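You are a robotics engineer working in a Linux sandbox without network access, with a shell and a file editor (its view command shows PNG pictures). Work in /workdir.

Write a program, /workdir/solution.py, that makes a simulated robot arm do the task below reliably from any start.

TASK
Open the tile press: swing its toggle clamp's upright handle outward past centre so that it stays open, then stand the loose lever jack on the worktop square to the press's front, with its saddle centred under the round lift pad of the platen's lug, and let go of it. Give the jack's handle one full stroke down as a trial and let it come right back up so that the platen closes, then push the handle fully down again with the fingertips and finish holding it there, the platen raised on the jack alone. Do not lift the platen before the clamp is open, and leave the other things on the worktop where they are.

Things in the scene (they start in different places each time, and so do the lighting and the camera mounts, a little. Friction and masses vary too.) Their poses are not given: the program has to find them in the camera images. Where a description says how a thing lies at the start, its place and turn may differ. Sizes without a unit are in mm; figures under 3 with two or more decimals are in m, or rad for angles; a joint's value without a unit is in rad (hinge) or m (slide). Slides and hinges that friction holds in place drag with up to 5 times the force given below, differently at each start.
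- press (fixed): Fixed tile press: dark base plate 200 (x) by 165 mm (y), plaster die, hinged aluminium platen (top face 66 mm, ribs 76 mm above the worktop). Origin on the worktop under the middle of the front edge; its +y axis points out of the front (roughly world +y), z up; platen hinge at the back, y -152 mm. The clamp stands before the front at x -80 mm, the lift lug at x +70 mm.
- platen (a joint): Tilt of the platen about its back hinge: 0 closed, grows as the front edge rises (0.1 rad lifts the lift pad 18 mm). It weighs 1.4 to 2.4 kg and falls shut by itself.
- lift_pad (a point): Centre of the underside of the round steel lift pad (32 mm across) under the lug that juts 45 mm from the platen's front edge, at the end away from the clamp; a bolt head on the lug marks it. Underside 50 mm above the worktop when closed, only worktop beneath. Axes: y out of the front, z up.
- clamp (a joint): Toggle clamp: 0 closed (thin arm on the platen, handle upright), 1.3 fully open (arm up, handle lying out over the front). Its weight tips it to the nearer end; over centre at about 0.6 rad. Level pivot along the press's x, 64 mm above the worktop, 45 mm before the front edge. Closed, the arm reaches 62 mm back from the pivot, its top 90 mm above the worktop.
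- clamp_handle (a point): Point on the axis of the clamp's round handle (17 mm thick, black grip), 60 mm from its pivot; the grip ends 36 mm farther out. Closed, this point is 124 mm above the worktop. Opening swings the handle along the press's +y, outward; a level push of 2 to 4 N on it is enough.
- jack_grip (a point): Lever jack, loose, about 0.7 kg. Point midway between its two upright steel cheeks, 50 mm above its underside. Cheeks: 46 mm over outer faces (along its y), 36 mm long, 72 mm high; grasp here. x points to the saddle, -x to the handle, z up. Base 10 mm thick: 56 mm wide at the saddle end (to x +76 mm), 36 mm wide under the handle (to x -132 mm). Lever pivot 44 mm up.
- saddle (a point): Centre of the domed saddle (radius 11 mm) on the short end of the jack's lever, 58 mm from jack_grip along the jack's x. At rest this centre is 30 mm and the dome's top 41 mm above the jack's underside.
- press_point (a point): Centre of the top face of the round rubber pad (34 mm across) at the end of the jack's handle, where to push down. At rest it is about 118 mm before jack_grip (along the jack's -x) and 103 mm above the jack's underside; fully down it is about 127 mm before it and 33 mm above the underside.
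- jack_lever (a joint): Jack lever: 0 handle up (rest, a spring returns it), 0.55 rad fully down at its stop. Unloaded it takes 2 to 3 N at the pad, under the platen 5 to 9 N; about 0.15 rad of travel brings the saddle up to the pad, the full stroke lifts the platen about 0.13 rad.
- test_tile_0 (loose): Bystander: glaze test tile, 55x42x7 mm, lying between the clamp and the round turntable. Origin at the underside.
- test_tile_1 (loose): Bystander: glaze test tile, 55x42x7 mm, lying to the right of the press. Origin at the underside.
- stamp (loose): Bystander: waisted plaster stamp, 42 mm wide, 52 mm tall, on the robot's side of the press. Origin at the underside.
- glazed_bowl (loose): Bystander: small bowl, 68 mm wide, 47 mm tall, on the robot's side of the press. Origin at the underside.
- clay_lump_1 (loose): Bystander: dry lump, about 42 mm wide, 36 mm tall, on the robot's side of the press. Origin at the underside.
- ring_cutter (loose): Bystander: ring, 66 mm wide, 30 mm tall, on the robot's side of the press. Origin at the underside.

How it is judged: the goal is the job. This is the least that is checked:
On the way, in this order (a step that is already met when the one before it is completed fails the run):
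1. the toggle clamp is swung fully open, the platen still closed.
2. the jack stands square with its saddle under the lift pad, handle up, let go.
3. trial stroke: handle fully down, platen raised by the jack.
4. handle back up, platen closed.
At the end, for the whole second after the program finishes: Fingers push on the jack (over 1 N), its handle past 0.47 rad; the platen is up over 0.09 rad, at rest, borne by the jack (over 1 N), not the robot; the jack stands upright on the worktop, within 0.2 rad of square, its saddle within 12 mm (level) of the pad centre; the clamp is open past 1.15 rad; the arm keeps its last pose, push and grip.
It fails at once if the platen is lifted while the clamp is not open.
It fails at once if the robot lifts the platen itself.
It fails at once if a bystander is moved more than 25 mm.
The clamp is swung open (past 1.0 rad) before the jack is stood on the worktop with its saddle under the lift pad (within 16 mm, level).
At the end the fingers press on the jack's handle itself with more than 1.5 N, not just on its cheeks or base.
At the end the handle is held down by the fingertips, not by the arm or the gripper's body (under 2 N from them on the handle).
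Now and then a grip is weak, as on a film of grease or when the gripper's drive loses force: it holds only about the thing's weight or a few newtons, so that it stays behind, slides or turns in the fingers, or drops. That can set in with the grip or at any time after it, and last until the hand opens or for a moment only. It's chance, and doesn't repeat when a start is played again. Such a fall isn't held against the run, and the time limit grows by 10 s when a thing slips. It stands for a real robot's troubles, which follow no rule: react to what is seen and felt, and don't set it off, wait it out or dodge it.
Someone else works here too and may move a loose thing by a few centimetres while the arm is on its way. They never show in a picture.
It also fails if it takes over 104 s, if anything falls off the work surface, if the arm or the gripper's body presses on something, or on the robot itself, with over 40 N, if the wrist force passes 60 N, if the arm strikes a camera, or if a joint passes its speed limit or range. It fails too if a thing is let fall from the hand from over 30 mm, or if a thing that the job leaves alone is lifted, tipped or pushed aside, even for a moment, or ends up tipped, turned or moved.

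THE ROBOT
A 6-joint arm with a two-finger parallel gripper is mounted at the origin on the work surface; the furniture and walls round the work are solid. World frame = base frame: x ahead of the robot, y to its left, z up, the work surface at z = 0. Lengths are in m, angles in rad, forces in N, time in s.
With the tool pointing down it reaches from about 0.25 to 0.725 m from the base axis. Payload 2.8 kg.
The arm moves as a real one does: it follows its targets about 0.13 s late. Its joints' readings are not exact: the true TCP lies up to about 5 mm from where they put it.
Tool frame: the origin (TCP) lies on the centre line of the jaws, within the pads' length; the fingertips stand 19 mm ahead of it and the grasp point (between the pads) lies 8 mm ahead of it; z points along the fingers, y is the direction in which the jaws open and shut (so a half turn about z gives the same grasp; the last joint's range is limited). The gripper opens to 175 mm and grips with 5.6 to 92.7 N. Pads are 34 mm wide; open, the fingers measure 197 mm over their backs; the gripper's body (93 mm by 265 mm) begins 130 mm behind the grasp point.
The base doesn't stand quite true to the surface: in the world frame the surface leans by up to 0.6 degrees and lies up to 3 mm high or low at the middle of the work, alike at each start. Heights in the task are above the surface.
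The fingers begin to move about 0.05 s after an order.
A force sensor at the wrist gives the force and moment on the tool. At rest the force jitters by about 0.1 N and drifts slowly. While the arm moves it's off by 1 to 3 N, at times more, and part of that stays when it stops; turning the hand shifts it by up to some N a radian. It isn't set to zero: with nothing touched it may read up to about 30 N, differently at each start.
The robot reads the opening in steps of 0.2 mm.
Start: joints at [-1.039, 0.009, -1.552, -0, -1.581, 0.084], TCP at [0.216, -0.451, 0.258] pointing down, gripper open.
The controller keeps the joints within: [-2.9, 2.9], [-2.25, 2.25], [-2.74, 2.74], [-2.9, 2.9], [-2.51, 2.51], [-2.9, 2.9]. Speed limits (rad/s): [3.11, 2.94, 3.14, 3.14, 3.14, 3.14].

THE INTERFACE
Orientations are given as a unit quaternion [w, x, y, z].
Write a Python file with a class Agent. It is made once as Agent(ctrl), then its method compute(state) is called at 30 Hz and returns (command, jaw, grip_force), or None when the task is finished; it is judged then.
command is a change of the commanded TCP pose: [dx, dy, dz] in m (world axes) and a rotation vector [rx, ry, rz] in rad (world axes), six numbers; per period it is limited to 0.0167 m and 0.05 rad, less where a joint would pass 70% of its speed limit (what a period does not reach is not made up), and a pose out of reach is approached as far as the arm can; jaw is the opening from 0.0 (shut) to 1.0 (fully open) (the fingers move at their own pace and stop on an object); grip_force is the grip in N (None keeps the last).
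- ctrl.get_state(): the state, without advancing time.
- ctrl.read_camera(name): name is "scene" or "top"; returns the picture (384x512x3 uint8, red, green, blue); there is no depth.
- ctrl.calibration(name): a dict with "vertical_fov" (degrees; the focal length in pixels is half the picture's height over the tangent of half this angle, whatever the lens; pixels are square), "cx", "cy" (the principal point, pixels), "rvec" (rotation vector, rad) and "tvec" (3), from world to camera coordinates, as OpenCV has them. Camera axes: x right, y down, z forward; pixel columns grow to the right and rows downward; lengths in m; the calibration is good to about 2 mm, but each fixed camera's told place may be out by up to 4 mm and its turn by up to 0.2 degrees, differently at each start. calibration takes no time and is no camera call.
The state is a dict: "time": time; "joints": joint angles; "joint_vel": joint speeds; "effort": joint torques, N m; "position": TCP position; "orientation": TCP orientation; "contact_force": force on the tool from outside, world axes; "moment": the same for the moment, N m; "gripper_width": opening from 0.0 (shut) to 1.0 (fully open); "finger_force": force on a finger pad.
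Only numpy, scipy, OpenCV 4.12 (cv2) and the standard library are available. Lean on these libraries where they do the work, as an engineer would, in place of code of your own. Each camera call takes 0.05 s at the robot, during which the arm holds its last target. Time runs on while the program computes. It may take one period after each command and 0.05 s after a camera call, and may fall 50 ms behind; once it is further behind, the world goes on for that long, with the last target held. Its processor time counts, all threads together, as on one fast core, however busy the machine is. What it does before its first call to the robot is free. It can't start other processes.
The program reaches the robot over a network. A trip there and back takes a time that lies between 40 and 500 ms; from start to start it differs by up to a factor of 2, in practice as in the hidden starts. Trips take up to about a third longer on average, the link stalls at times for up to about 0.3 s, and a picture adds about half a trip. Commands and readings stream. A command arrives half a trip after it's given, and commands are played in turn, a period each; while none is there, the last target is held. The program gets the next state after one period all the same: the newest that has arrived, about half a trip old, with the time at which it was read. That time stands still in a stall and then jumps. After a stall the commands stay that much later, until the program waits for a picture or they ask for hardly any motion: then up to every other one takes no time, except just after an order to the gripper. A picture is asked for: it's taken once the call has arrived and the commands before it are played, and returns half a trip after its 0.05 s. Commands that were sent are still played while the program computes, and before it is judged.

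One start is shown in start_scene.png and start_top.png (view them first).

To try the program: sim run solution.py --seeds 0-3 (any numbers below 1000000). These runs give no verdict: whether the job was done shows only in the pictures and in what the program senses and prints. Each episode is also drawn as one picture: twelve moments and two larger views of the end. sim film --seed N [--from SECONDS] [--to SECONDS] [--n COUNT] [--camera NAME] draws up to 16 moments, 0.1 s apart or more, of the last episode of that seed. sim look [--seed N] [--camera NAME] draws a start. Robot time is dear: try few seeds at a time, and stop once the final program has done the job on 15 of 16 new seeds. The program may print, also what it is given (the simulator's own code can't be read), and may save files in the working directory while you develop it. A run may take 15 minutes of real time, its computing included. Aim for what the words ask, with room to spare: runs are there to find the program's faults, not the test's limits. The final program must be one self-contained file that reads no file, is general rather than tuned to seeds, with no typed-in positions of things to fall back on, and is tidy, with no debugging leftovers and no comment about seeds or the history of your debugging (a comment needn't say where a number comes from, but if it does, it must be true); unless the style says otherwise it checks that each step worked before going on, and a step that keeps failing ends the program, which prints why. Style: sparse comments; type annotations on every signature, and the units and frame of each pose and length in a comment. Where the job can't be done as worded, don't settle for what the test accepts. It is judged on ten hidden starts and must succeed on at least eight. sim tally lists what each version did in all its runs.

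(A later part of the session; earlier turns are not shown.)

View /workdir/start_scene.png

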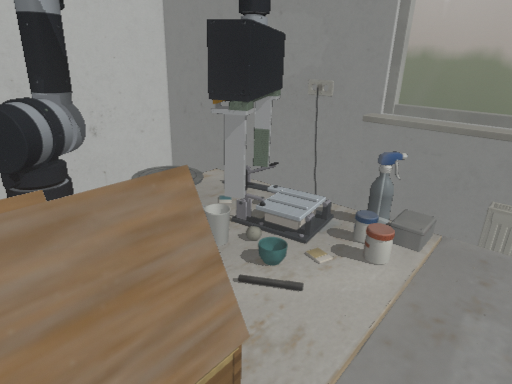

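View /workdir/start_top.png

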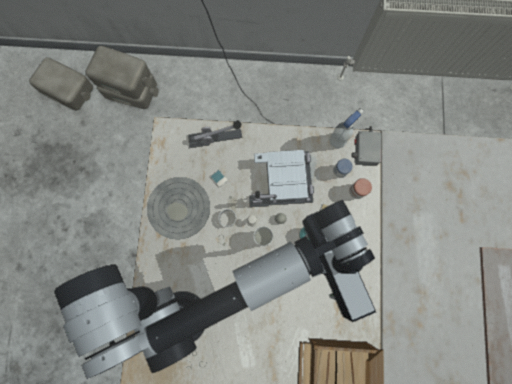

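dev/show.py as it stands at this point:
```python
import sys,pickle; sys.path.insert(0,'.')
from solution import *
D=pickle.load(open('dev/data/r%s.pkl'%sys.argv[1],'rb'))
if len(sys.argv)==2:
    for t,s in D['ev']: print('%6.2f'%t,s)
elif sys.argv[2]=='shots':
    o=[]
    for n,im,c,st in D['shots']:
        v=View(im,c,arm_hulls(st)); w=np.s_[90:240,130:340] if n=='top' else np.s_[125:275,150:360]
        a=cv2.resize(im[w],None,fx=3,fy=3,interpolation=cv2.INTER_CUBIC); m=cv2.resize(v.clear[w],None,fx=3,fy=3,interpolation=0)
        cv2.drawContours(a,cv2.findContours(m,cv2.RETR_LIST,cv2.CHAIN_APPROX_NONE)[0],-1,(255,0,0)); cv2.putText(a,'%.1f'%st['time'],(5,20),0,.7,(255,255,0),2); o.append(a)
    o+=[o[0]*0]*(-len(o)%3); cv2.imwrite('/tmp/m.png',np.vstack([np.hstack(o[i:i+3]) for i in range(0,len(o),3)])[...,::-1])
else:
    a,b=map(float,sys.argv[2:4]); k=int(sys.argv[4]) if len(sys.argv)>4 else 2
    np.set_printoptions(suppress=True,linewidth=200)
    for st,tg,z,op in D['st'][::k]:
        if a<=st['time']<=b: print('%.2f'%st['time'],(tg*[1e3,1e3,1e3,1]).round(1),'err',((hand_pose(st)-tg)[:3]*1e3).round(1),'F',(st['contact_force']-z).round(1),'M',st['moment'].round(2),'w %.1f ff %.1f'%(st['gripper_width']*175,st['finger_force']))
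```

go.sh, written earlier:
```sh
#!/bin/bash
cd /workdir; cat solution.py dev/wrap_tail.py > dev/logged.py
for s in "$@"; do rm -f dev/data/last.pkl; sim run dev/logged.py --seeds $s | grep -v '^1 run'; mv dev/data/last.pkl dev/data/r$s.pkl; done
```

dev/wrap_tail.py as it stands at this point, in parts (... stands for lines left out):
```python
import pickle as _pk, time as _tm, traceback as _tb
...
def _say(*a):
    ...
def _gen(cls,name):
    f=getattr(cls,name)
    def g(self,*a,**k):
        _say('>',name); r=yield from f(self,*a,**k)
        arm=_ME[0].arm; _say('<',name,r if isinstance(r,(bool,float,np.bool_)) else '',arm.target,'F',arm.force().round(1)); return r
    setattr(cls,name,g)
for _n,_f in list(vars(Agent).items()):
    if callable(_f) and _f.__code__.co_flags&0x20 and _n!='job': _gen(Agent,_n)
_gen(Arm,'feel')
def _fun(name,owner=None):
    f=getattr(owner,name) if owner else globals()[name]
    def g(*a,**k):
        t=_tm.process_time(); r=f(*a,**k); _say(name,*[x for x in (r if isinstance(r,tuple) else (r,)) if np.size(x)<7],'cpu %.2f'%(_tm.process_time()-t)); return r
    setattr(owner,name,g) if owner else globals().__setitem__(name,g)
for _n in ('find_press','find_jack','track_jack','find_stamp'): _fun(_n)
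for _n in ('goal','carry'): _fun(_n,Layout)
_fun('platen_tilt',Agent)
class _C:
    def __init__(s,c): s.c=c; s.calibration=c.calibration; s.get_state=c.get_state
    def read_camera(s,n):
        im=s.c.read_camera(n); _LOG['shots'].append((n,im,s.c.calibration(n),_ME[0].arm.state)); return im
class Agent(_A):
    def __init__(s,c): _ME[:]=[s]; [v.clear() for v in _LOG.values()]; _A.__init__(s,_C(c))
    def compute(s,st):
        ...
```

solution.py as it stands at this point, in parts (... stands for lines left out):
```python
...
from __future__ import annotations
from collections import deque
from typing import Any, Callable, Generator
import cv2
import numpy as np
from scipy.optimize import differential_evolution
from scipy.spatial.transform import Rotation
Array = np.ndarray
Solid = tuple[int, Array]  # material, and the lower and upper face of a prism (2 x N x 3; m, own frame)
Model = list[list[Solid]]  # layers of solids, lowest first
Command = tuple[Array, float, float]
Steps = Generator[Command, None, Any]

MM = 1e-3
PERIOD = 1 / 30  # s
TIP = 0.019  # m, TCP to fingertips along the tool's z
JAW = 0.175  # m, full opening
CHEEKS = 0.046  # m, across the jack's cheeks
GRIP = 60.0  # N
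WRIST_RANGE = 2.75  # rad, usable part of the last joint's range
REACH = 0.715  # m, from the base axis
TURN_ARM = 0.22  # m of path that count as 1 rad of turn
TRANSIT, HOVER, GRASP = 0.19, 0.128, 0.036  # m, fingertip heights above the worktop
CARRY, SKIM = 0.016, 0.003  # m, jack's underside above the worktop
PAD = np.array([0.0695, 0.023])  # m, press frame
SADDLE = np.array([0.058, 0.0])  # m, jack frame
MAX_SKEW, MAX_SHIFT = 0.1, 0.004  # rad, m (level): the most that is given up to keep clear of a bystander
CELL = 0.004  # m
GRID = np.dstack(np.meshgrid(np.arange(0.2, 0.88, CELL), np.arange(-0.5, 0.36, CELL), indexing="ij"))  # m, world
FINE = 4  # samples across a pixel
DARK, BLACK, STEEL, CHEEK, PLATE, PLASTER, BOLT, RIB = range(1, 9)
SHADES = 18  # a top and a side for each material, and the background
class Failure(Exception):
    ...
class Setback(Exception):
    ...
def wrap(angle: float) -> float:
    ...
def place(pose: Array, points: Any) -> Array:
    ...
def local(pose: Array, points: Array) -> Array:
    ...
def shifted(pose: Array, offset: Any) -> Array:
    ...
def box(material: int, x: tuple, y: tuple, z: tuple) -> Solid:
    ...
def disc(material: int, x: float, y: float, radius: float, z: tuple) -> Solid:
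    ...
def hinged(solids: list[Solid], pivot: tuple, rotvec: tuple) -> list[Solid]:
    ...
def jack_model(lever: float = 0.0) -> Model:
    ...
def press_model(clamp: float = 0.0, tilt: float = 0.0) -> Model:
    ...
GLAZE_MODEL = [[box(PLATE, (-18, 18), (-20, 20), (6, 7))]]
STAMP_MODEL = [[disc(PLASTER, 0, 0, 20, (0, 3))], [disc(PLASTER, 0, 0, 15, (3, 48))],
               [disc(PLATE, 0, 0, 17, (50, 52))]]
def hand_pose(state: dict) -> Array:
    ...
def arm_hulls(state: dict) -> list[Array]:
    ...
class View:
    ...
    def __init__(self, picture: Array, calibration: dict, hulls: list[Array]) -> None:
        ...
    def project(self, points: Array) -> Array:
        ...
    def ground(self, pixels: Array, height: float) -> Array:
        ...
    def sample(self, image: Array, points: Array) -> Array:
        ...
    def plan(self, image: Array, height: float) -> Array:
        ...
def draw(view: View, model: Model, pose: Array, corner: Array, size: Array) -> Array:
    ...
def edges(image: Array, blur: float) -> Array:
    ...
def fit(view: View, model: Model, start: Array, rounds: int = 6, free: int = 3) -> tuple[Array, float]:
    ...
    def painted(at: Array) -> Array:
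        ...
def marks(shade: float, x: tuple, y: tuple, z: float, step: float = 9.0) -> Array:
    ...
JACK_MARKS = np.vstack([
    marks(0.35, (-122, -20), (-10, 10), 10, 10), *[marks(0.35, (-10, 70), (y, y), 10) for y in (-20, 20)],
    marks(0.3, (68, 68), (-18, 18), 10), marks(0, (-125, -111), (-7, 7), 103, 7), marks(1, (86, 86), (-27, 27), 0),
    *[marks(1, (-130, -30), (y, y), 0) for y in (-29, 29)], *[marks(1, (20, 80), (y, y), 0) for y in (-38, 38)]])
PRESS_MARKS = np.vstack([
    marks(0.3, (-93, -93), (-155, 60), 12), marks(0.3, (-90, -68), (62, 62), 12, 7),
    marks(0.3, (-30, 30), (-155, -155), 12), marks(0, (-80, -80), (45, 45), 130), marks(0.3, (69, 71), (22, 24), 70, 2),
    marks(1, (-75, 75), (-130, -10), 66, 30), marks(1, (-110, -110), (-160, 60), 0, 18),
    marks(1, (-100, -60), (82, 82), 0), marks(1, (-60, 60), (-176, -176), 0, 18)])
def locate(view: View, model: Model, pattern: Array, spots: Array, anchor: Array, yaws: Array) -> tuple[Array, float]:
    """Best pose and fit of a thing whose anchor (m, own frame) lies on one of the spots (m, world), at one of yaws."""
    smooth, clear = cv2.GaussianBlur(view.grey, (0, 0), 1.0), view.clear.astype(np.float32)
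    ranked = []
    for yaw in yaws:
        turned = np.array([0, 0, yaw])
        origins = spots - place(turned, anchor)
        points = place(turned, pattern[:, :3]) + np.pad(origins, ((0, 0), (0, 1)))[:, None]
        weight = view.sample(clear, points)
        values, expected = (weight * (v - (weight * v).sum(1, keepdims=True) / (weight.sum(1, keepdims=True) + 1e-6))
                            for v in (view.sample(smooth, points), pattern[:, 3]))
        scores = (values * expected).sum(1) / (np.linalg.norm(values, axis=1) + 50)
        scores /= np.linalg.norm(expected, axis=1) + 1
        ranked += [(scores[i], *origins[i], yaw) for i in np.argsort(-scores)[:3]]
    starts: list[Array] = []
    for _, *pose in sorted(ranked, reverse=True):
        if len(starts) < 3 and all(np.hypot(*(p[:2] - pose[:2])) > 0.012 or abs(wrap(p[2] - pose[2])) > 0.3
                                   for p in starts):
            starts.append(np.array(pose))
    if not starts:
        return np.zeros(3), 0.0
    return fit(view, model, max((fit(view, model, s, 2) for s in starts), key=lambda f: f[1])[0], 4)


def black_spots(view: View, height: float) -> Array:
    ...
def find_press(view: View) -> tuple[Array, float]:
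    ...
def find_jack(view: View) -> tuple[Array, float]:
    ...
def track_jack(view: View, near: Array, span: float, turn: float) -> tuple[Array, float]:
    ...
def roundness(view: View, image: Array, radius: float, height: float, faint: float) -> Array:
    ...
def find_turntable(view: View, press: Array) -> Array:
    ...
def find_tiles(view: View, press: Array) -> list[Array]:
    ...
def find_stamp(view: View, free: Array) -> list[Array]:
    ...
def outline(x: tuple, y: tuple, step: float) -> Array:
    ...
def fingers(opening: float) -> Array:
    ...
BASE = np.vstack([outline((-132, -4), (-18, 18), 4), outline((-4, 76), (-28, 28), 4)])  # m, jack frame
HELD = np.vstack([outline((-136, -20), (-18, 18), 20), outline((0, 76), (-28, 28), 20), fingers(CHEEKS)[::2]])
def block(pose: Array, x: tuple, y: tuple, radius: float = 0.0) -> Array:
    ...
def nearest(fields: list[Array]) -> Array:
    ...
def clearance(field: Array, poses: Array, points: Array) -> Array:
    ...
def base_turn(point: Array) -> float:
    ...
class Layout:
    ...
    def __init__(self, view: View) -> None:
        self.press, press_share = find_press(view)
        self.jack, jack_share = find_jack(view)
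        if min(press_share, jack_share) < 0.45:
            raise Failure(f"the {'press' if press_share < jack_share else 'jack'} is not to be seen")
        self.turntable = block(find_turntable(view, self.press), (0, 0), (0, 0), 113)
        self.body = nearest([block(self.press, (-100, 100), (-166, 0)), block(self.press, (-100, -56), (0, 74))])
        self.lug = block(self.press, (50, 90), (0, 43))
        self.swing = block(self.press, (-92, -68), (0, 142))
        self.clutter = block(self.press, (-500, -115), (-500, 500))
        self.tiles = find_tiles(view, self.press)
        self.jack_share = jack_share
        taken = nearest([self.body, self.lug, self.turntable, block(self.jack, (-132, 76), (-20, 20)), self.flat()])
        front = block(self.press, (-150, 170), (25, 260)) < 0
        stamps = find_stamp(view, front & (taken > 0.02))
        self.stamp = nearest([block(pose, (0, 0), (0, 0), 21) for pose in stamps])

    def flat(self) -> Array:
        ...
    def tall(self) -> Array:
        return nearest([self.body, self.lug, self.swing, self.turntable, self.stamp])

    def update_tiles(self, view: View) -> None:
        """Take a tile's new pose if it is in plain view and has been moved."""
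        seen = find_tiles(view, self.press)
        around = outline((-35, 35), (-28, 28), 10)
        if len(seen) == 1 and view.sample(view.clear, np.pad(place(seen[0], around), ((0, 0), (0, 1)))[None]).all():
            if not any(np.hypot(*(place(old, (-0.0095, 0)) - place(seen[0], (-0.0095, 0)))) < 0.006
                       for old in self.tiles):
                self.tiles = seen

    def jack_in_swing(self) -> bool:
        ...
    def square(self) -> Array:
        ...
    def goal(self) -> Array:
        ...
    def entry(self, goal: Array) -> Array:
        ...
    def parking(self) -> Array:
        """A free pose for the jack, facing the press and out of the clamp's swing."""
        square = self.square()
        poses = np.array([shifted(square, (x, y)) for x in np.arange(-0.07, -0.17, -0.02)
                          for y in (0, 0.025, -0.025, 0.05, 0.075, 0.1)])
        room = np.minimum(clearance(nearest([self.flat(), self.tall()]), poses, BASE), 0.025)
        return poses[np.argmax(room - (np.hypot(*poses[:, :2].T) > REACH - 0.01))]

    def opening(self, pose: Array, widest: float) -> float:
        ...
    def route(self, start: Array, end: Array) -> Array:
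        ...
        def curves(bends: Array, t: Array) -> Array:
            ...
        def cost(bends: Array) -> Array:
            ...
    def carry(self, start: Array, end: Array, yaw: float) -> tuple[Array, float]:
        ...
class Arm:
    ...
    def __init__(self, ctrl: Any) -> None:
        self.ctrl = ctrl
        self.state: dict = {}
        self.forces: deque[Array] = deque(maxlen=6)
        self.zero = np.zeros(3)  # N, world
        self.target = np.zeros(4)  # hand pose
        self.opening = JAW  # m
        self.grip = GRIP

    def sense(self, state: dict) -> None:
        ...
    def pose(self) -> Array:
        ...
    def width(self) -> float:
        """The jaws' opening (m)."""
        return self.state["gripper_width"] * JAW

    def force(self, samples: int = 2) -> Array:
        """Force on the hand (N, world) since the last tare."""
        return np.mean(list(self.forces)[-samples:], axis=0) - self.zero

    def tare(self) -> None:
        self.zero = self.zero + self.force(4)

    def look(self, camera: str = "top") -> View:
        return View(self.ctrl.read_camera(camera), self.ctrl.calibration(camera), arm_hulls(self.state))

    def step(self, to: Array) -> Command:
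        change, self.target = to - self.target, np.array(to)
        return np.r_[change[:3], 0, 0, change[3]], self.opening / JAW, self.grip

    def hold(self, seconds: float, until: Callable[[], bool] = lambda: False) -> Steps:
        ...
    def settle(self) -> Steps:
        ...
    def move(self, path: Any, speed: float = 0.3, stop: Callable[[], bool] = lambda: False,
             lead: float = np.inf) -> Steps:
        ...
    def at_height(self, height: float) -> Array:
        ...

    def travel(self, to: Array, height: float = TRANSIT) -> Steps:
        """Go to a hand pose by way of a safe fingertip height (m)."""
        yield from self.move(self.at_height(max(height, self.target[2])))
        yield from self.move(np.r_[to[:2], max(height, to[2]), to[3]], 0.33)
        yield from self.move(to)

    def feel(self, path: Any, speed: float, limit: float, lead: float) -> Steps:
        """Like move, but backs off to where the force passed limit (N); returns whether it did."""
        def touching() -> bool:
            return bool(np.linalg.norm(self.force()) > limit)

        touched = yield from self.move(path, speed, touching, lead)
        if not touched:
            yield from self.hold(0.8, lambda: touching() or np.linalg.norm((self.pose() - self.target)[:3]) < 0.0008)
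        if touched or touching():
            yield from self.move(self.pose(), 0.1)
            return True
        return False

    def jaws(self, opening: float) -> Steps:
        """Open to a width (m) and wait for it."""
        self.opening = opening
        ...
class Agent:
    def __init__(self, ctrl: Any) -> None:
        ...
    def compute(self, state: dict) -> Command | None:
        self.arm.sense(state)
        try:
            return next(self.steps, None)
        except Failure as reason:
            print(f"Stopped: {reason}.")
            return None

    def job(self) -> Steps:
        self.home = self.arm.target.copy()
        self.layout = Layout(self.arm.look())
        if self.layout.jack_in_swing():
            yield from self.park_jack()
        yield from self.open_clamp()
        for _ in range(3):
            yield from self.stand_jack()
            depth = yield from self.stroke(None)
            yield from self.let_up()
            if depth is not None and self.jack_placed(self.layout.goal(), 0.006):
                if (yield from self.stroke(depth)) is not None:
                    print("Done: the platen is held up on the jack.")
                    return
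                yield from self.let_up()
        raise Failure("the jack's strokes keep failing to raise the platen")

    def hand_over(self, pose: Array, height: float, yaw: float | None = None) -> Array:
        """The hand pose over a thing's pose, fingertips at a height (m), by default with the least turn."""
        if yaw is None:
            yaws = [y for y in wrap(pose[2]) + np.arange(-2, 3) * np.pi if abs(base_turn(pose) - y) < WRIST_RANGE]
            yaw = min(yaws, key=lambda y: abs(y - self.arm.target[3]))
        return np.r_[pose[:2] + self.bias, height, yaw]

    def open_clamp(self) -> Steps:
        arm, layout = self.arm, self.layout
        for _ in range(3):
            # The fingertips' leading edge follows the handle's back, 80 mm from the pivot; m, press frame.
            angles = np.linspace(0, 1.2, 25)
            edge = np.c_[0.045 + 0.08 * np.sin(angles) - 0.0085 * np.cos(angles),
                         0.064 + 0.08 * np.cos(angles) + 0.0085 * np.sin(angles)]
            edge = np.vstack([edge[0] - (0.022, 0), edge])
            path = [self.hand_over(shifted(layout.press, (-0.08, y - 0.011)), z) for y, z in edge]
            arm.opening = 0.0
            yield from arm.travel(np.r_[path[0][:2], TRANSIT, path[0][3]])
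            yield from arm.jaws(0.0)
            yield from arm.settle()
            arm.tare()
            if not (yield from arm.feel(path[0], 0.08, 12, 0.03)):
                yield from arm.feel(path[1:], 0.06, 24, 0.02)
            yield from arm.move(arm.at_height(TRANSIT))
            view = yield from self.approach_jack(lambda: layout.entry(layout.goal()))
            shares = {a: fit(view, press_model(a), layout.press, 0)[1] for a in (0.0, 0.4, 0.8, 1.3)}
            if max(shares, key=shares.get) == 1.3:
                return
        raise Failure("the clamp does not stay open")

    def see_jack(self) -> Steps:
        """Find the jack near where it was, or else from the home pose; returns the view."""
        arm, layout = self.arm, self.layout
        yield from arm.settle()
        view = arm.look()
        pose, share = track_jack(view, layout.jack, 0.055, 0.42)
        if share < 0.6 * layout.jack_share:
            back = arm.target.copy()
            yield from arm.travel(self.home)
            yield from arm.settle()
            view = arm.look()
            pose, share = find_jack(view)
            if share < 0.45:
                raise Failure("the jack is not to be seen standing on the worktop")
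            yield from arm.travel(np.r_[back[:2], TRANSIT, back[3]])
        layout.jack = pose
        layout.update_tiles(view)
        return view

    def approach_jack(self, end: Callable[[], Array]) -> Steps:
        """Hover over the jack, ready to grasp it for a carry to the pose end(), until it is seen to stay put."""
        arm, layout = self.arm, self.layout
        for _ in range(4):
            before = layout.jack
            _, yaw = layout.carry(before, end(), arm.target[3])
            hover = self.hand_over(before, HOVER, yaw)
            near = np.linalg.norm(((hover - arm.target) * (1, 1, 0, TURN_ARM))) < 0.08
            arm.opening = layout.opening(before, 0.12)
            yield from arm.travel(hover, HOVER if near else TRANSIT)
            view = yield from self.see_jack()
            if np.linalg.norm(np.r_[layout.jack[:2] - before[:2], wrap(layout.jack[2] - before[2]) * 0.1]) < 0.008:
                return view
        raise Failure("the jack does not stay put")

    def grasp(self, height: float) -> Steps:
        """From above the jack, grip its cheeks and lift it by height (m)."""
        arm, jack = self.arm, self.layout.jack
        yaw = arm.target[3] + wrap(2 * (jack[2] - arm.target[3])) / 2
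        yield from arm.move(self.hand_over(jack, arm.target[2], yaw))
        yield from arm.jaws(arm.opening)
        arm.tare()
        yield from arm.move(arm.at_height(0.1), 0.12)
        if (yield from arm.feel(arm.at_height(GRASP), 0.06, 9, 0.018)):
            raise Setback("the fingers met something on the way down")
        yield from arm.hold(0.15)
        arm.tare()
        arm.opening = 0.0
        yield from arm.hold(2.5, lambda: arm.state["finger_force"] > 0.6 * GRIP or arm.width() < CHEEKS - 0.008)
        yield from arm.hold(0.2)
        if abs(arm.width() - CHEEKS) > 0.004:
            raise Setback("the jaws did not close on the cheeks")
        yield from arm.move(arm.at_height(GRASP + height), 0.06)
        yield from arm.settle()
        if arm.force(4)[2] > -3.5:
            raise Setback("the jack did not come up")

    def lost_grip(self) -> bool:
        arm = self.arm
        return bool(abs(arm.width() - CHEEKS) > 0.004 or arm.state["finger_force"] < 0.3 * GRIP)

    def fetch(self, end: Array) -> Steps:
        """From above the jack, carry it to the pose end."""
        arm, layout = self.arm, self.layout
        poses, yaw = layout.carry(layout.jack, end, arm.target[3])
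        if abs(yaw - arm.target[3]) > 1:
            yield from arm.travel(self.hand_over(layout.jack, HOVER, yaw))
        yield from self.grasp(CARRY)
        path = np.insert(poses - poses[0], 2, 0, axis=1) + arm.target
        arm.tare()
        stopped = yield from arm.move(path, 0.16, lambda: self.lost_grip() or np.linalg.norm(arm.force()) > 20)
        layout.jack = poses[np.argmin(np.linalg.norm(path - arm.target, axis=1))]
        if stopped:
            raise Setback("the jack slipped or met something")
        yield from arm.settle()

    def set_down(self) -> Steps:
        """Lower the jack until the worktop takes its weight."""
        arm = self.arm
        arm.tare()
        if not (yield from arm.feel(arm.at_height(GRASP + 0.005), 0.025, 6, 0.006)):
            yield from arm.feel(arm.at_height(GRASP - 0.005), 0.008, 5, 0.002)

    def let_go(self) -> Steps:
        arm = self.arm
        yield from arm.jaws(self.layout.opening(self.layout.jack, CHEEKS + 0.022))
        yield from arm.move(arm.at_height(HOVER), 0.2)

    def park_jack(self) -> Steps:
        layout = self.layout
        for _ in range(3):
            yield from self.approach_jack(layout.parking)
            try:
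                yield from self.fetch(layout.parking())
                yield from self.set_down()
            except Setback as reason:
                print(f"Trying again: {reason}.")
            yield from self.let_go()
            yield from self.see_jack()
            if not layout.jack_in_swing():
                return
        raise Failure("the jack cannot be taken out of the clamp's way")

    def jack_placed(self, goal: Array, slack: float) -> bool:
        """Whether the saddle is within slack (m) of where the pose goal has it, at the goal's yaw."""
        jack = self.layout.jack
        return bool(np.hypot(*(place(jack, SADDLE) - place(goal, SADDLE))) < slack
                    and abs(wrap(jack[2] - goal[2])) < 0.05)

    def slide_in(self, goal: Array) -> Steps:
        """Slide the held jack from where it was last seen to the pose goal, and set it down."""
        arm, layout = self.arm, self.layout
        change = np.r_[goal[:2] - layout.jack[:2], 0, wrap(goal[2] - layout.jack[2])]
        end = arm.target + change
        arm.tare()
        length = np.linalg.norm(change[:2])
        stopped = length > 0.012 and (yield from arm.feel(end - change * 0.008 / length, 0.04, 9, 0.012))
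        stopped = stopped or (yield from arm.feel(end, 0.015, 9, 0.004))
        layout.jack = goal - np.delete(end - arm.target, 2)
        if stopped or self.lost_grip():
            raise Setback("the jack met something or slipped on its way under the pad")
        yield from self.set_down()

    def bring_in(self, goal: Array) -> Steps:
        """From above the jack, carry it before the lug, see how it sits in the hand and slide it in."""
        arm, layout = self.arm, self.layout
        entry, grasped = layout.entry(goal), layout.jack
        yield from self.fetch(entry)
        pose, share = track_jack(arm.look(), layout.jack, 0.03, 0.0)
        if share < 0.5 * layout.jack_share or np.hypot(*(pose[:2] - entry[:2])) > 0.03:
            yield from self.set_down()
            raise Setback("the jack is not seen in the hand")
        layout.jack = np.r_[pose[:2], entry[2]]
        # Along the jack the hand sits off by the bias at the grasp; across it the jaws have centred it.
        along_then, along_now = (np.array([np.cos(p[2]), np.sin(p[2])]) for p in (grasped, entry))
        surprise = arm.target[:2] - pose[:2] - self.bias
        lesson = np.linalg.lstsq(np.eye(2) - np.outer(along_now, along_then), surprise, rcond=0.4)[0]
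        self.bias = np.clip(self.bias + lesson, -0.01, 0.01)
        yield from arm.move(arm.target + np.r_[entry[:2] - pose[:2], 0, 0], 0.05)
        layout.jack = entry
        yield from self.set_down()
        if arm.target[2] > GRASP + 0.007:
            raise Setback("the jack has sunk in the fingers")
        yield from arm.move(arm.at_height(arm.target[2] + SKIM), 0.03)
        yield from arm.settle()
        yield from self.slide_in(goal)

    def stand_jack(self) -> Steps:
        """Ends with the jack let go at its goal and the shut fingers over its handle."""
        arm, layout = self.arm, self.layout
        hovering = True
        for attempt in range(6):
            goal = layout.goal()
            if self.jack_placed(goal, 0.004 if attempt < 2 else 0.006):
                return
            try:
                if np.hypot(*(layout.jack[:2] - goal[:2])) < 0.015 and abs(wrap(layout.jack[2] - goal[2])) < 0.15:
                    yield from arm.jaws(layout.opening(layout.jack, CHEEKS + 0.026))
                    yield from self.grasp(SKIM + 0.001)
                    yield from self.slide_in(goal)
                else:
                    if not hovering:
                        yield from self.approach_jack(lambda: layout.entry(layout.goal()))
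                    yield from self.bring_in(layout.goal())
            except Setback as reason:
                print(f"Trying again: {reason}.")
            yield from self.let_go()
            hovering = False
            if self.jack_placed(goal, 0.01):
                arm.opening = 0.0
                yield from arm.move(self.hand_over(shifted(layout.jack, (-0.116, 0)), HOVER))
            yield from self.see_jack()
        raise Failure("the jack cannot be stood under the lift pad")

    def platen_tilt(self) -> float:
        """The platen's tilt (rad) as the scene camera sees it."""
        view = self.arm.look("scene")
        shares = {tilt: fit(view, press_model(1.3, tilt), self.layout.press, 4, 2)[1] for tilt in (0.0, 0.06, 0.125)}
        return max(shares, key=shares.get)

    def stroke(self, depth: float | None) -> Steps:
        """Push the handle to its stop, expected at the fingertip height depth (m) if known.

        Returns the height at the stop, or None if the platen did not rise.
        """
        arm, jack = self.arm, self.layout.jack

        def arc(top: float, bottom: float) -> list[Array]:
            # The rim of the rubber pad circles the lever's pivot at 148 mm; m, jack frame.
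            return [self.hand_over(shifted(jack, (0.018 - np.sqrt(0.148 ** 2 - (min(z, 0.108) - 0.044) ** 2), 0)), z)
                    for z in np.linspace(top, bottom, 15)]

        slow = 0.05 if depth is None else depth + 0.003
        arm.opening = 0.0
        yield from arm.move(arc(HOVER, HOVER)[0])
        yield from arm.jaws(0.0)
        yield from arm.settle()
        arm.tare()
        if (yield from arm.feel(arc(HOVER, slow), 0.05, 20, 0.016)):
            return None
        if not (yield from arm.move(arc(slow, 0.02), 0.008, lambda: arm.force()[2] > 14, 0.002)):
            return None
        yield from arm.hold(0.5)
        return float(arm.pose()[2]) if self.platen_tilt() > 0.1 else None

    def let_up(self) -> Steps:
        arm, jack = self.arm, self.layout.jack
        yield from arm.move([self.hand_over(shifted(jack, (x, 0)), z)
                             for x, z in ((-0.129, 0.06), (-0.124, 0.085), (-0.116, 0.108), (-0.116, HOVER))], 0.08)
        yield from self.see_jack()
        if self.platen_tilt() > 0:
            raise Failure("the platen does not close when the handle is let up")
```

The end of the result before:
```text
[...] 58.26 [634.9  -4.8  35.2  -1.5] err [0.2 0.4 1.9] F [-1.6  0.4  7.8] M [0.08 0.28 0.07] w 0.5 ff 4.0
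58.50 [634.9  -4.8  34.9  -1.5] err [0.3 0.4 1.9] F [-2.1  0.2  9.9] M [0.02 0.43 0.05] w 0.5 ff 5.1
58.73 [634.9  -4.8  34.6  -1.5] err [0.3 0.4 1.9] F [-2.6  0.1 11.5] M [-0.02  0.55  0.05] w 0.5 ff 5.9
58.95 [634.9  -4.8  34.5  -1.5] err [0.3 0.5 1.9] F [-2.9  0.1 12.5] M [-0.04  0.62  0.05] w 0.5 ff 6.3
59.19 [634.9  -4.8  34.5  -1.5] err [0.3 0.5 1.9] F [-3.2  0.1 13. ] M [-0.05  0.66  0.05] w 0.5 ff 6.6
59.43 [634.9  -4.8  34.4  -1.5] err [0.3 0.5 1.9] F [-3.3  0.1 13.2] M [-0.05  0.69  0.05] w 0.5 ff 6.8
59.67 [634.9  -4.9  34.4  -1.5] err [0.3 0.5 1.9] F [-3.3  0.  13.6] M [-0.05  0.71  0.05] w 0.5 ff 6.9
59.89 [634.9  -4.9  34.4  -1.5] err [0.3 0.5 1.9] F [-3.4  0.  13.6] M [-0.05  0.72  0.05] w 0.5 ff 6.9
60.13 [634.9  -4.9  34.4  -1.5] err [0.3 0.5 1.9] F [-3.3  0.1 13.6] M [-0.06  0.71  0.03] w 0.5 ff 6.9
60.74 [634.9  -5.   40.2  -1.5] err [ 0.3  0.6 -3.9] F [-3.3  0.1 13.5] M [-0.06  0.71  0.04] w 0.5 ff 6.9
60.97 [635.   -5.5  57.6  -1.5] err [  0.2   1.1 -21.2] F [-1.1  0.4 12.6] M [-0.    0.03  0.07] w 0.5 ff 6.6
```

```bash
cd /workdir; python3 - <<'E'
s=open('solution.py').read()
def rep(a,b):
    global s
    assert s.count(a)==1,(s.count(a),a); s=s.replace(a,b)
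rep('''GRIP = 60.0  # N
''','''GRIP = 60.0  # N
PUSH = 16.0  # N on the jack's handle at its stop
STIFFNESS = 7000.0  # N/m, of the arm along the world's z
PROBE = 0.0045  # m that commands may lead the readings where contact is likely, which bounds its force
''')
rep('''    return fit(view, model, max((fit(view, model, s, 2) for s in starts), key=lambda f: f[1])[0], 4)''',
'''    free = 3 if len(yaws) > 1 else 2
    return fit(view, model, max((fit(view, model, s, 2, free) for s in starts), key=lambda f: f[1])[0], 4, free)''')
rep('''        self.turntable = block(find_turntable(view, self.press), (0, 0), (0, 0), 113)
''','''        turntable = find_turntable(view, self.press)
        self.screens = [place(pose, solid[1].reshape(-1, 3)) for pose, solid in (  # m, world: what may hide the jack
            (self.press, box(0, (52, 88), (-10, 40), (55, 66))), (turntable, disc(0, 0, 0, 112, (66, 72))))]
        self.clamp_open = False
        self.turntable = block(turntable, (0, 0), (0, 0), 113)
''')
rep('''        return nearest([self.body, self.lug, self.swing, self.turntable, self.stamp])''',
'''        return nearest([self.body, self.lug, self.turntable, self.stamp] + [self.swing] * self.clamp_open)''')
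rep("(-0.0095, 0)))) < 0.006","(-0.0095, 0)))) < 0.01")
rep("clearance(nearest([self.flat(), self.tall()]), poses, BASE)","clearance(nearest([self.flat(), self.tall(), self.swing]), poses, BASE)")
rep('''    def look(self, camera: str = "top") -> View:
        return View(self.ctrl.read_camera(camera), self.ctrl.calibration(camera), arm_hulls(self.state))''',
'''    def look(self, camera: str, screens: list[Array]) -> View:
        """A picture without the parts behind the arm or the screens (corner points; m, world)."""
        return View(self.ctrl.read_camera(camera), self.ctrl.calibration(camera), arm_hulls(self.state) + screens)''')
rep("deque(maxlen=6)","deque(maxlen=16)")
rep('''    def tare(self) -> None:''','''    def unloading(self) -> float:
        """How much (N) the upward force on the hand has grown in the last half second."""
        lifts = [force[2] for force in self.forces]
        return float(np.mean(lifts[-4:]) - np.mean(lifts[:6]))

    def tare(self) -> None:''')
a=s.index("    def feel("); b=s.index("    def jaws(")
s=s[:a]+'''    def feel(self, path: Any, speed: float, limit: float, lead: float) -> Steps:
        """Like move, but backs off to where the force passed limit (N); returns whether it did."""
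        def touching() -> bool:
            return bool(np.linalg.norm(self.force()) > limit)

        touched = yield from self.move(path, speed, touching, lead)
        if touched:
            yield from self.move(self.pose(), 0.1)
        return touched

'''+s[b:]
a=s.index("    def job(self)")
s=s[:a]+'''    def job(self) -> Steps:
        self.home = self.arm.target.copy()
        self.layout = layout = Layout(self.arm.look("top", []))
        yield from self.open_clamp()
        for _ in range(3):
            yield from self.stand_jack()
            depth = yield from self.stroke(None)
            yield from self.let_up()
            if depth is not None and self.jack_placed(layout.goal(), 0.007):
                if (yield from self.stroke(depth)) is not None:
                    self.report()
                    return
                yield from self.let_up()
        raise Failure("the jack's strokes keep failing to raise the platen")

    def report(self) -> None:
        layout = self.layout
        square = layout.square()
        offset = np.hypot(*(place(layout.jack, SADDLE) - place(square, SADDLE)))
        print(f"Done: the platen is held up on the jack, which is seen {abs(wrap(layout.jack[2] - square[2])):.2f} rad "
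              f"off square with its saddle {offset / MM:.1f} mm off centre.")
        if not np.allclose(layout.goal(), square):
            print("It was stood a little off on purpose, to keep clear of a bystander.")

    def hand_over(self, pose: Array, height: float, yaw: float | None = None) -> Array:
        """The hand pose over a thing's pose, fingertips at a height (m); yaw (rad) is by default the nearest."""
        if yaw is None:
            yaws = [y for y in wrap(pose[2]) + np.arange(-2, 3) * np.pi if abs(base_turn(pose) - y) < WRIST_RANGE]
            yaw = min(yaws, key=lambda y: abs(y - self.arm.target[3]))
        return np.r_[pose[:2] + self.bias, height, yaw]

    def jack_placed(self, goal: Array, slack: float) -> bool:
        """Whether the saddle is within slack (m) of where the pose goal has it, at about the goal's yaw."""
        jack = self.layout.jack
        return bool(np.hypot(*(place(jack, SADDLE) - place(goal, SADDLE))) < slack
                    and abs(wrap(jack[2] - goal[2])) < 10 * slack)

    # ---- looking

    def see_jack(self) -> Steps:
        """Stand aside and find the jack, from the home pose if need be; returns the view."""
        arm, layout = self.arm, self.layout
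        if self.jack_placed(layout.square(), 0.02):
            yield from arm.travel(self.hand_over(shifted(layout.jack, (-0.17, 0)), HOVER), HOVER)
        else:
            aside = layout.jack + (0, 0.14, 0)
            aside[:2] *= min(1, (REACH - 0.02) / np.hypot(*aside[:2]))
            yield from arm.travel(self.hand_over(aside, TRANSIT))
        yield from arm.settle()
        view = arm.look("top", layout.screens)
        pose, share = track_jack(view, layout.jack, 0.055, 0.42)
        if share < 0.65 * layout.jack_share:
            pose, share = find_jack(view)
        if share < 0.65 * layout.jack_share:
            yield from arm.travel(self.home)
            yield from arm.settle()
            view = arm.look("top", layout.screens)
            pose, share = find_jack(view)
            if share < 0.45:
                raise Failure("the jack is not to be seen standing on the worktop")
        layout.jack = pose
        layout.update_tiles(view)
        return view

    def jack_moved(self) -> bool:
        """Whether what shows of the jack past the hand fits better somewhere else."""
        layout = self.layout
        view = self.arm.look("top", layout.screens)
        pose, share = track_jack(view, layout.jack, 0.055, 0.42)
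        shift = np.r_[pose[:2] - layout.jack[:2], 0.1 * wrap(pose[2] - layout.jack[2])]
        return bool(np.linalg.norm(shift) > 0.008 and share > fit(view, jack_model(), layout.jack, 1)[1] + 0.1)

    def platen_tilt(self) -> float:
        """The platen's tilt (rad) as the scene camera sees it."""
        view = self.arm.look("scene", [])
        shares = {tilt: fit(view, press_model(1.3, tilt), self.layout.press, 4, 2)[1] for tilt in (0.0, 0.06, 0.125)}
        return max(shares, key=shares.get)

    # ---- the clamp

    def open_clamp(self) -> Steps:
        arm, layout = self.arm, self.layout
        # The fingertips' leading edge follows the handle's back 80 mm from the pivot: y, z in m, press frame.
        angles = np.linspace(0, 1.15, 24)
        edge = np.c_[0.045 + 0.08 * np.sin(angles) - 0.0085 * np.cos(angles),
                     0.064 + 0.08 * np.cos(angles) + 0.0085 * np.sin(angles)]
        edge = np.vstack([edge[0] - (0.022, 0), edge])
        for _ in range(3):
            yield from self.clear_swing()
            path = [self.hand_over(shifted(layout.press, (-0.08, y - 0.011)), z) for y, z in edge]
            arm.opening = 0.0
            yield from arm.travel(np.r_[path[0][:2], TRANSIT, path[0][3]])
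            yield from arm.jaws(0.0)
            yield from arm.settle()
            arm.tare()
            if not (yield from arm.feel(path[0], 0.08, 12, 0.03)):
                yield from arm.feel(path[1:], 0.06, 12, 0.02)
            yield from arm.hold(0.2)
            view = yield from self.see_jack()
            shares = {angle: fit(view, press_model(angle), layout.press, 0)[1] for angle in (0.0, 0.4, 0.8, 1.3)}
            if max(shares, key=shares.get) == 1.3:
                layout.clamp_open = True
                return
        raise Failure("the clamp does not stay open")

    def clear_swing(self) -> Steps:
        """Take the jack aside if the clamp's handle would hit it."""
        for _ in range(3):
            if not self.layout.jack_in_swing():
                return
            try:
                yield from self.fetch(self.layout.parking)
            except Setback as reason:
                print(f"Trying again: {reason}.")
            yield from self.let_go()
            yield from self.see_jack()
        if self.layout.jack_in_swing():
            raise Failure("the jack cannot be taken out of the clamp's way")

    # ---- moving the jack

    def reach_down(self) -> Steps:
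        """Lower the open fingers round the cheeks, stepping sideways if one lands on something."""
        arm = self.arm
        yield from arm.jaws(arm.opening)
        arm.tare()
        yield from arm.move(arm.at_height(0.084), 0.1)
        above = arm.target.copy()
        for side in (0.004, -0.004, 0.008, -0.008, 0.0):
            if not (yield from arm.feel(arm.at_height(0.058), 0.02, 7, PROBE)):
                yield from arm.move(arm.at_height(GRASP), 0.06)
                yield from arm.settle()
                return
            yield from arm.move(arm.at_height(arm.target[2] + 0.005), 0.05)
            aside = place(above[[0, 1, 3]], (0, side))
            yield from arm.move(np.r_[aside, arm.target[2:]], 0.05)
            yield from arm.settle()
        raise Setback("the fingers find no way down beside the jack")

    def grasp(self, height: float) -> Steps:
        """From above the jack, grip its cheeks and lift it by height (m)."""
        arm = self.arm
        yield from self.reach_down()
        arm.tare()
        while arm.opening > CHEEKS - 0.006:
            arm.opening -= 0.008 if arm.opening > CHEEKS + 0.03 else 0.003
            yield arm.step(arm.target)
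        arm.opening = 0.0
        yield from arm.hold(1.2, lambda: arm.state["finger_force"] > 0.8 * GRIP)
        if abs(arm.width() - CHEEKS) > 0.004:
            raise Setback("the jaws did not close on the cheeks")
        yield from arm.move(arm.at_height(GRASP + height), 0.05)
        yield from arm.settle()
        if arm.force(4)[2] > -3.5 or self.lost_grip():
            raise Setback("the jack did not come up")
        arm.tare()

    def lost_grip(self) -> bool:
        arm = self.arm
        return bool(abs(arm.width() - CHEEKS) > 0.004 or arm.state["finger_force"] < 0.3 * GRIP)

    def fetch(self, end: Callable[[], Array]) -> Steps:
        """Grasp the jack, carry it low to the pose end() and lower it onto the worktop, still held.

        Returns the pose at which it was grasped.
        """
        arm, layout = self.arm, self.layout
        for last in (False, True):
            poses, yaw = layout.carry(layout.jack, end(), arm.target[3])
            arm.opening = layout.opening(layout.jack, 0.12)
            yield from arm.travel(self.hand_over(layout.jack, HOVER, yaw))
            yield from arm.settle()
            if last or not self.jack_moved():
                break
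            yield from self.see_jack()
        yield from self.grasp(CARRY)
        path = np.insert(poses - poses[0], 2, 0, axis=1) + arm.target
        yield from arm.hold(0.3)
        stopped = yield from arm.move(path, 0.16, lambda: self.lost_grip() or arm.unloading() > 4.5
                                      or np.linalg.norm(arm.force()) > 22)
        layout.jack = poses[np.argmin(np.linalg.norm(path - arm.target, axis=1))]
        yield from arm.settle()
        arm.tare()
        touched = ((yield from arm.feel(arm.at_height(GRASP + 0.003), 0.02, 4, PROBE))
                   or (yield from arm.feel(arm.at_height(GRASP - 0.008), 0.007, 4, PROBE)))
        if stopped or not touched or arm.target[2] > GRASP + 0.006:
            raise Setback("the jack slipped in the fingers or met something")
        return poses[0]

    def slide_in(self, route: list[Array], floor: float) -> Steps:
        """Skim the held jack through the poses of route and lower it to the fingertip height floor (m)."""
        arm, layout = self.arm, self.layout
        start, hand = layout.jack, arm.target.copy()
        *vias, end = [hand + np.r_[pose[:2] - start[:2], 0, wrap(pose[2] - start[2])] for pose in route]
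        stopped = False
        if vias:
            short = end + (vias[-1] - end) * 0.2
            stopped = yield from arm.feel(vias + [short], 0.04, 7, 0.012)
        stopped = stopped or (yield from arm.feel(end, 0.02, 7, PROBE))
        yield from arm.hold(0.2)
        layout.jack = start + np.delete(arm.target - hand, 2)
        yield from arm.move(arm.at_height(floor), 0.02)
        yield from arm.settle()
        if stopped:
            raise Setback("the jack met something or slipped on its way under the pad")

    def bring_in(self) -> Steps:
        """Carry the jack before the lug, see how it sits in the hand and slide it under the pad."""
        arm, layout = self.arm, self.layout
        grasped = yield from self.fetch(lambda: layout.entry(layout.goal()))
        entry, floor = layout.jack, arm.target[2]
        pose, share = track_jack(arm.look("top", layout.screens), entry, 0.025, 0.0)
        if share > 0.6 * layout.jack_share:
            layout.jack = pose
            # Across the jack the jaws have centred it; along it the hand is off by the bias at the grasp.
            then, now = (np.array([np.cos(p[2]), np.sin(p[2])]) for p in (grasped, entry))
            surprise = arm.target[:2] - pose[:2] - self.bias
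            self.learn(np.linalg.lstsq(np.eye(2) - np.outer(now, then), surprise, rcond=0.4)[0])
        yield from arm.move(arm.at_height(floor + SKIM), 0.03)
        yield from arm.settle()
        arm.tare()
        yield from self.slide_in([entry, layout.goal()], floor)

    def learn(self, change: Array) -> None:
        """Add a change (m, world) to the bias."""
        self.bias = np.clip(self.bias + change, -0.01, 0.01)

    def nudge(self, goal: Array) -> Steps:
        """Regrasp the jack where it stands under the lug and shift it to the pose goal."""
        arm, layout = self.arm, self.layout
        arm.opening = layout.opening(layout.jack, CHEEKS + 0.04)
        yield from arm.travel(self.hand_over(layout.jack, HOVER), HOVER)
        yield from arm.settle()
        yield from self.grasp(SKIM)
        yield from self.slide_in([goal], GRASP)

    def let_go(self) -> Steps:
        arm = self.arm
        if arm.target[2] < HOVER:
            if arm.opening < CHEEKS:
                yield from arm.jaws(self.layout.opening(self.layout.jack, CHEEKS + 0.022))
            yield from arm.move(arm.at_height(HOVER), 0.2)
        arm.opening = 0.0

    def stand_jack(self) -> Steps:
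        """Ends with the jack let go and seen at its goal."""
        arm, layout = self.arm, self.layout
        for attempt in range(6):
            goal = layout.goal()
            if self.jack_placed(goal, 0.004 if attempt < 2 else 0.006):
                return
            try:
                yield from self.nudge(goal) if self.jack_placed(goal, 0.015) else self.bring_in()
                released = arm.target[:2]
            except Setback as reason:
                print(f"Trying again: {reason}.")
                released = None
            yield from self.let_go()
            yield from self.see_jack()
            if released is not None:
                across = np.array([-np.sin(layout.jack[2]), np.cos(layout.jack[2])])
                self.learn(across * (across @ (released - layout.jack[:2] - self.bias)))
        raise Failure("the jack cannot be stood under the lift pad")

    # ---- working the jack

    def arc(self, first: float, last: float) -> list[Array]:
        """Hand poses between two fingertip heights (m) that go with the rubber pad's rim, 148 mm from the pivot."""
        heights = np.linspace(first, last, 15)
        reaches = 0.018 - np.sqrt(0.148 ** 2 - (np.minimum(heights, 0.108) - 0.044) ** 2)  # m, jack frame
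        return [self.hand_over(shifted(self.layout.jack, (x, 0)), z) for x, z in zip(reaches, heights)]

    def stroke(self, depth: float | None) -> Steps:
        """Push the handle to its stop, which is at the fingertip height depth (m) if that is known.

        Returns that height, or None if the stop was not felt or the platen did not rise.
        """
        arm = self.arm
        slow = 0.047 if depth is None else depth + 0.002
        yield from arm.travel(self.arc(HOVER, HOVER)[0], HOVER)
        yield from arm.jaws(0.0)
        yield from arm.settle()
        arm.tare()
        if (yield from arm.feel(self.arc(HOVER, slow), 0.05, 20, 0.016)):
            return None
        yield from arm.move(self.arc(slow, 0.02), 0.01, lambda: arm.force()[2] > PUSH - 2, PROBE)
        yield from arm.hold(0.5)
        ease = np.clip((arm.force(4)[2] - PUSH) / STIFFNESS, -0.001, 0.002)
        yield from arm.move(arm.at_height(arm.target[2] + ease), 0.02)
        yield from arm.hold(0.4)
        return float(arm.pose()[2]) if arm.force(4)[2] > PUSH - 5 and self.platen_tilt() > 0.1 else None

    def let_up(self) -> Steps:
        yield from self.arm.move(self.arc(self.arm.target[2], HOVER), 0.08)
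        yield from self.see_jack()
        if self.platen_tilt() > 0:
            raise Failure("the platen does not close when the handle is let up")
'''
open('solution.py','w').write(s)
w=open('dev/wrap_tail.py').read()
w=w.replace("_fun('platen_tilt',Agent)","_fun('platen_tilt',Agent); _fun('jack_moved',Agent)").replace("_gen(Arm,'feel')\n","")
open('dev/wrap_tail.py','w').write(w)
E
dev/go.sh 4; python3 dev/show.py 4; python3 dev/show.py 4 shots
```

View /tmp/m.png

```text
seed 4: ran (54.64 s, 1.99 s of it while the program computed)
  peaks (forces smoothed over 0.04 s; joint_speed as a share of its limit): {'wrist_N': 23.5, 'joint_speed': 0.44}
  printed:
    Done: the platen is held up on the jack, which is seen 0.00 rad off square with its saddle 1.0 mm off centre.
    saddle err mm [ 0.9 -0.1] skew 0.004 bias [10.   4.3] F [-4.7 -1.  23.1]
seed 4 drawn, picture: /workdir/pics/film_13_4.png
  0.00 find_press [ 0.5533 -0.2578 -0.1235] 0.8413 cpu 0.39
  0.00 find_jack [0.6451 0.0698 1.6216] 0.8915 cpu 0.79
  0.00 find_stamp [] cpu 0.10
  0.00 > open_clamp
  0.00 > clear_swing
  0.00 < clear_swing  [ 0.2165 -0.4506  0.2382 -1.123 ] F [-20.7  -1.6  -6.3]
  7.43 > see_jack
 10.83 track_jack [0.6451 0.0697 1.6211] 0.8588 cpu 0.15
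 10.83 < see_jack  [ 0.6451  0.2098  0.19   -1.52  ] F [-0.8  0.1 -0. ]
 10.83 < open_clamp  [ 0.6451  0.2098  0.19   -1.52  ] F [-0.8  0.1 -0. ]
 10.83 > stand_jack
 10.83 goal [ 0.6322 -0.186  -1.6943] cpu 0.01
 10.83 > bring_in
 10.83 > fetch
 10.83 goal [ 0.6322 -0.186  -1.6943] cpu 0.01
 10.83 carry -1.5205 cpu 0.06
 13.57 track_jack [0.6458 0.0704 1.615 ] 0.8223 cpu 0.16
 13.57 jack_moved False cpu 0.17
 13.57 > grasp
 13.57 > reach_down
 18.18 < reach_down  [ 0.6451  0.0697  0.036  -1.5205] F [ 0.1 -0.3  0.1]
 19.82 < grasp  [ 0.6451  0.0697  0.052  -1.5205] F [0.  0.1 0.1]
 27.68 < fetch  [ 0.6392 -0.1316  0.0363  1.4475] F [-2.1 -0.8 12. ]
 27.68 track_jack [ 0.629  -0.1397  4.5889] 0.8784 cpu 0.04
 29.01 goal [ 0.6322 -0.186  -1.6943] cpu 0.01
 29.01 > slide_in
 32.83 < slide_in  [ 0.6424 -0.1779  0.0363  1.4475] F [ 0.   0.1 -0.1]
 32.83 < bring_in  [ 0.6424 -0.1779  0.0363  1.4475] F [ 0.   0.1 -0.1]
 32.83 > let_go
 33.84 < let_go  [ 0.6424 -0.1779  0.128   1.4475] F [1.9 1.6 5.9]
 33.84 > see_jack
 35.81 track_jack [ 0.6317 -0.188   4.5874] 0.8557 cpu 0.16
 35.81 < see_jack  [ 0.6629 -0.013   0.128   1.4473] F [ 0.2 -0.1  6.7]
 35.81 goal [ 0.6322 -0.186  -1.6943] cpu 0.01
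 35.81 < stand_jack  [ 0.6629 -0.013   0.128   1.4473] F [ 0.2 -0.1  6.7]
 35.81 > stroke
 43.08 platen_tilt 0.125 cpu 0.22
 43.08 < stroke 0.0352 [ 0.6578 -0.0553  0.0329  1.4458] F [-5.1 -1.2 23.4]
 43.08 > let_up
 44.96 > see_jack
 46.44 track_jack [ 0.6318 -0.1869  4.5925] 0.8481 cpu 0.19
 46.44 < see_jack  [ 0.6629 -0.0151  0.128   1.4458] F [-0.4 -0.2  0.1]
 46.44 platen_tilt 0.0 cpu 0.32
 46.44 < let_up  [ 0.6629 -0.0151  0.128   1.4458] F [-0.4 -0.2  0.1]
 46.44 goal [ 0.6322 -0.186  -1.6943] cpu 0.01
 46.44 > stroke
 52.82 platen_tilt 0.125 cpu 0.23
 52.82 < stroke 0.0352 [ 0.6573 -0.0541  0.033   1.4509] F [-4.7 -1.  23.1]
 52.82 goal [ 0.6322 -0.186  -1.6943] cpu 0.01
```

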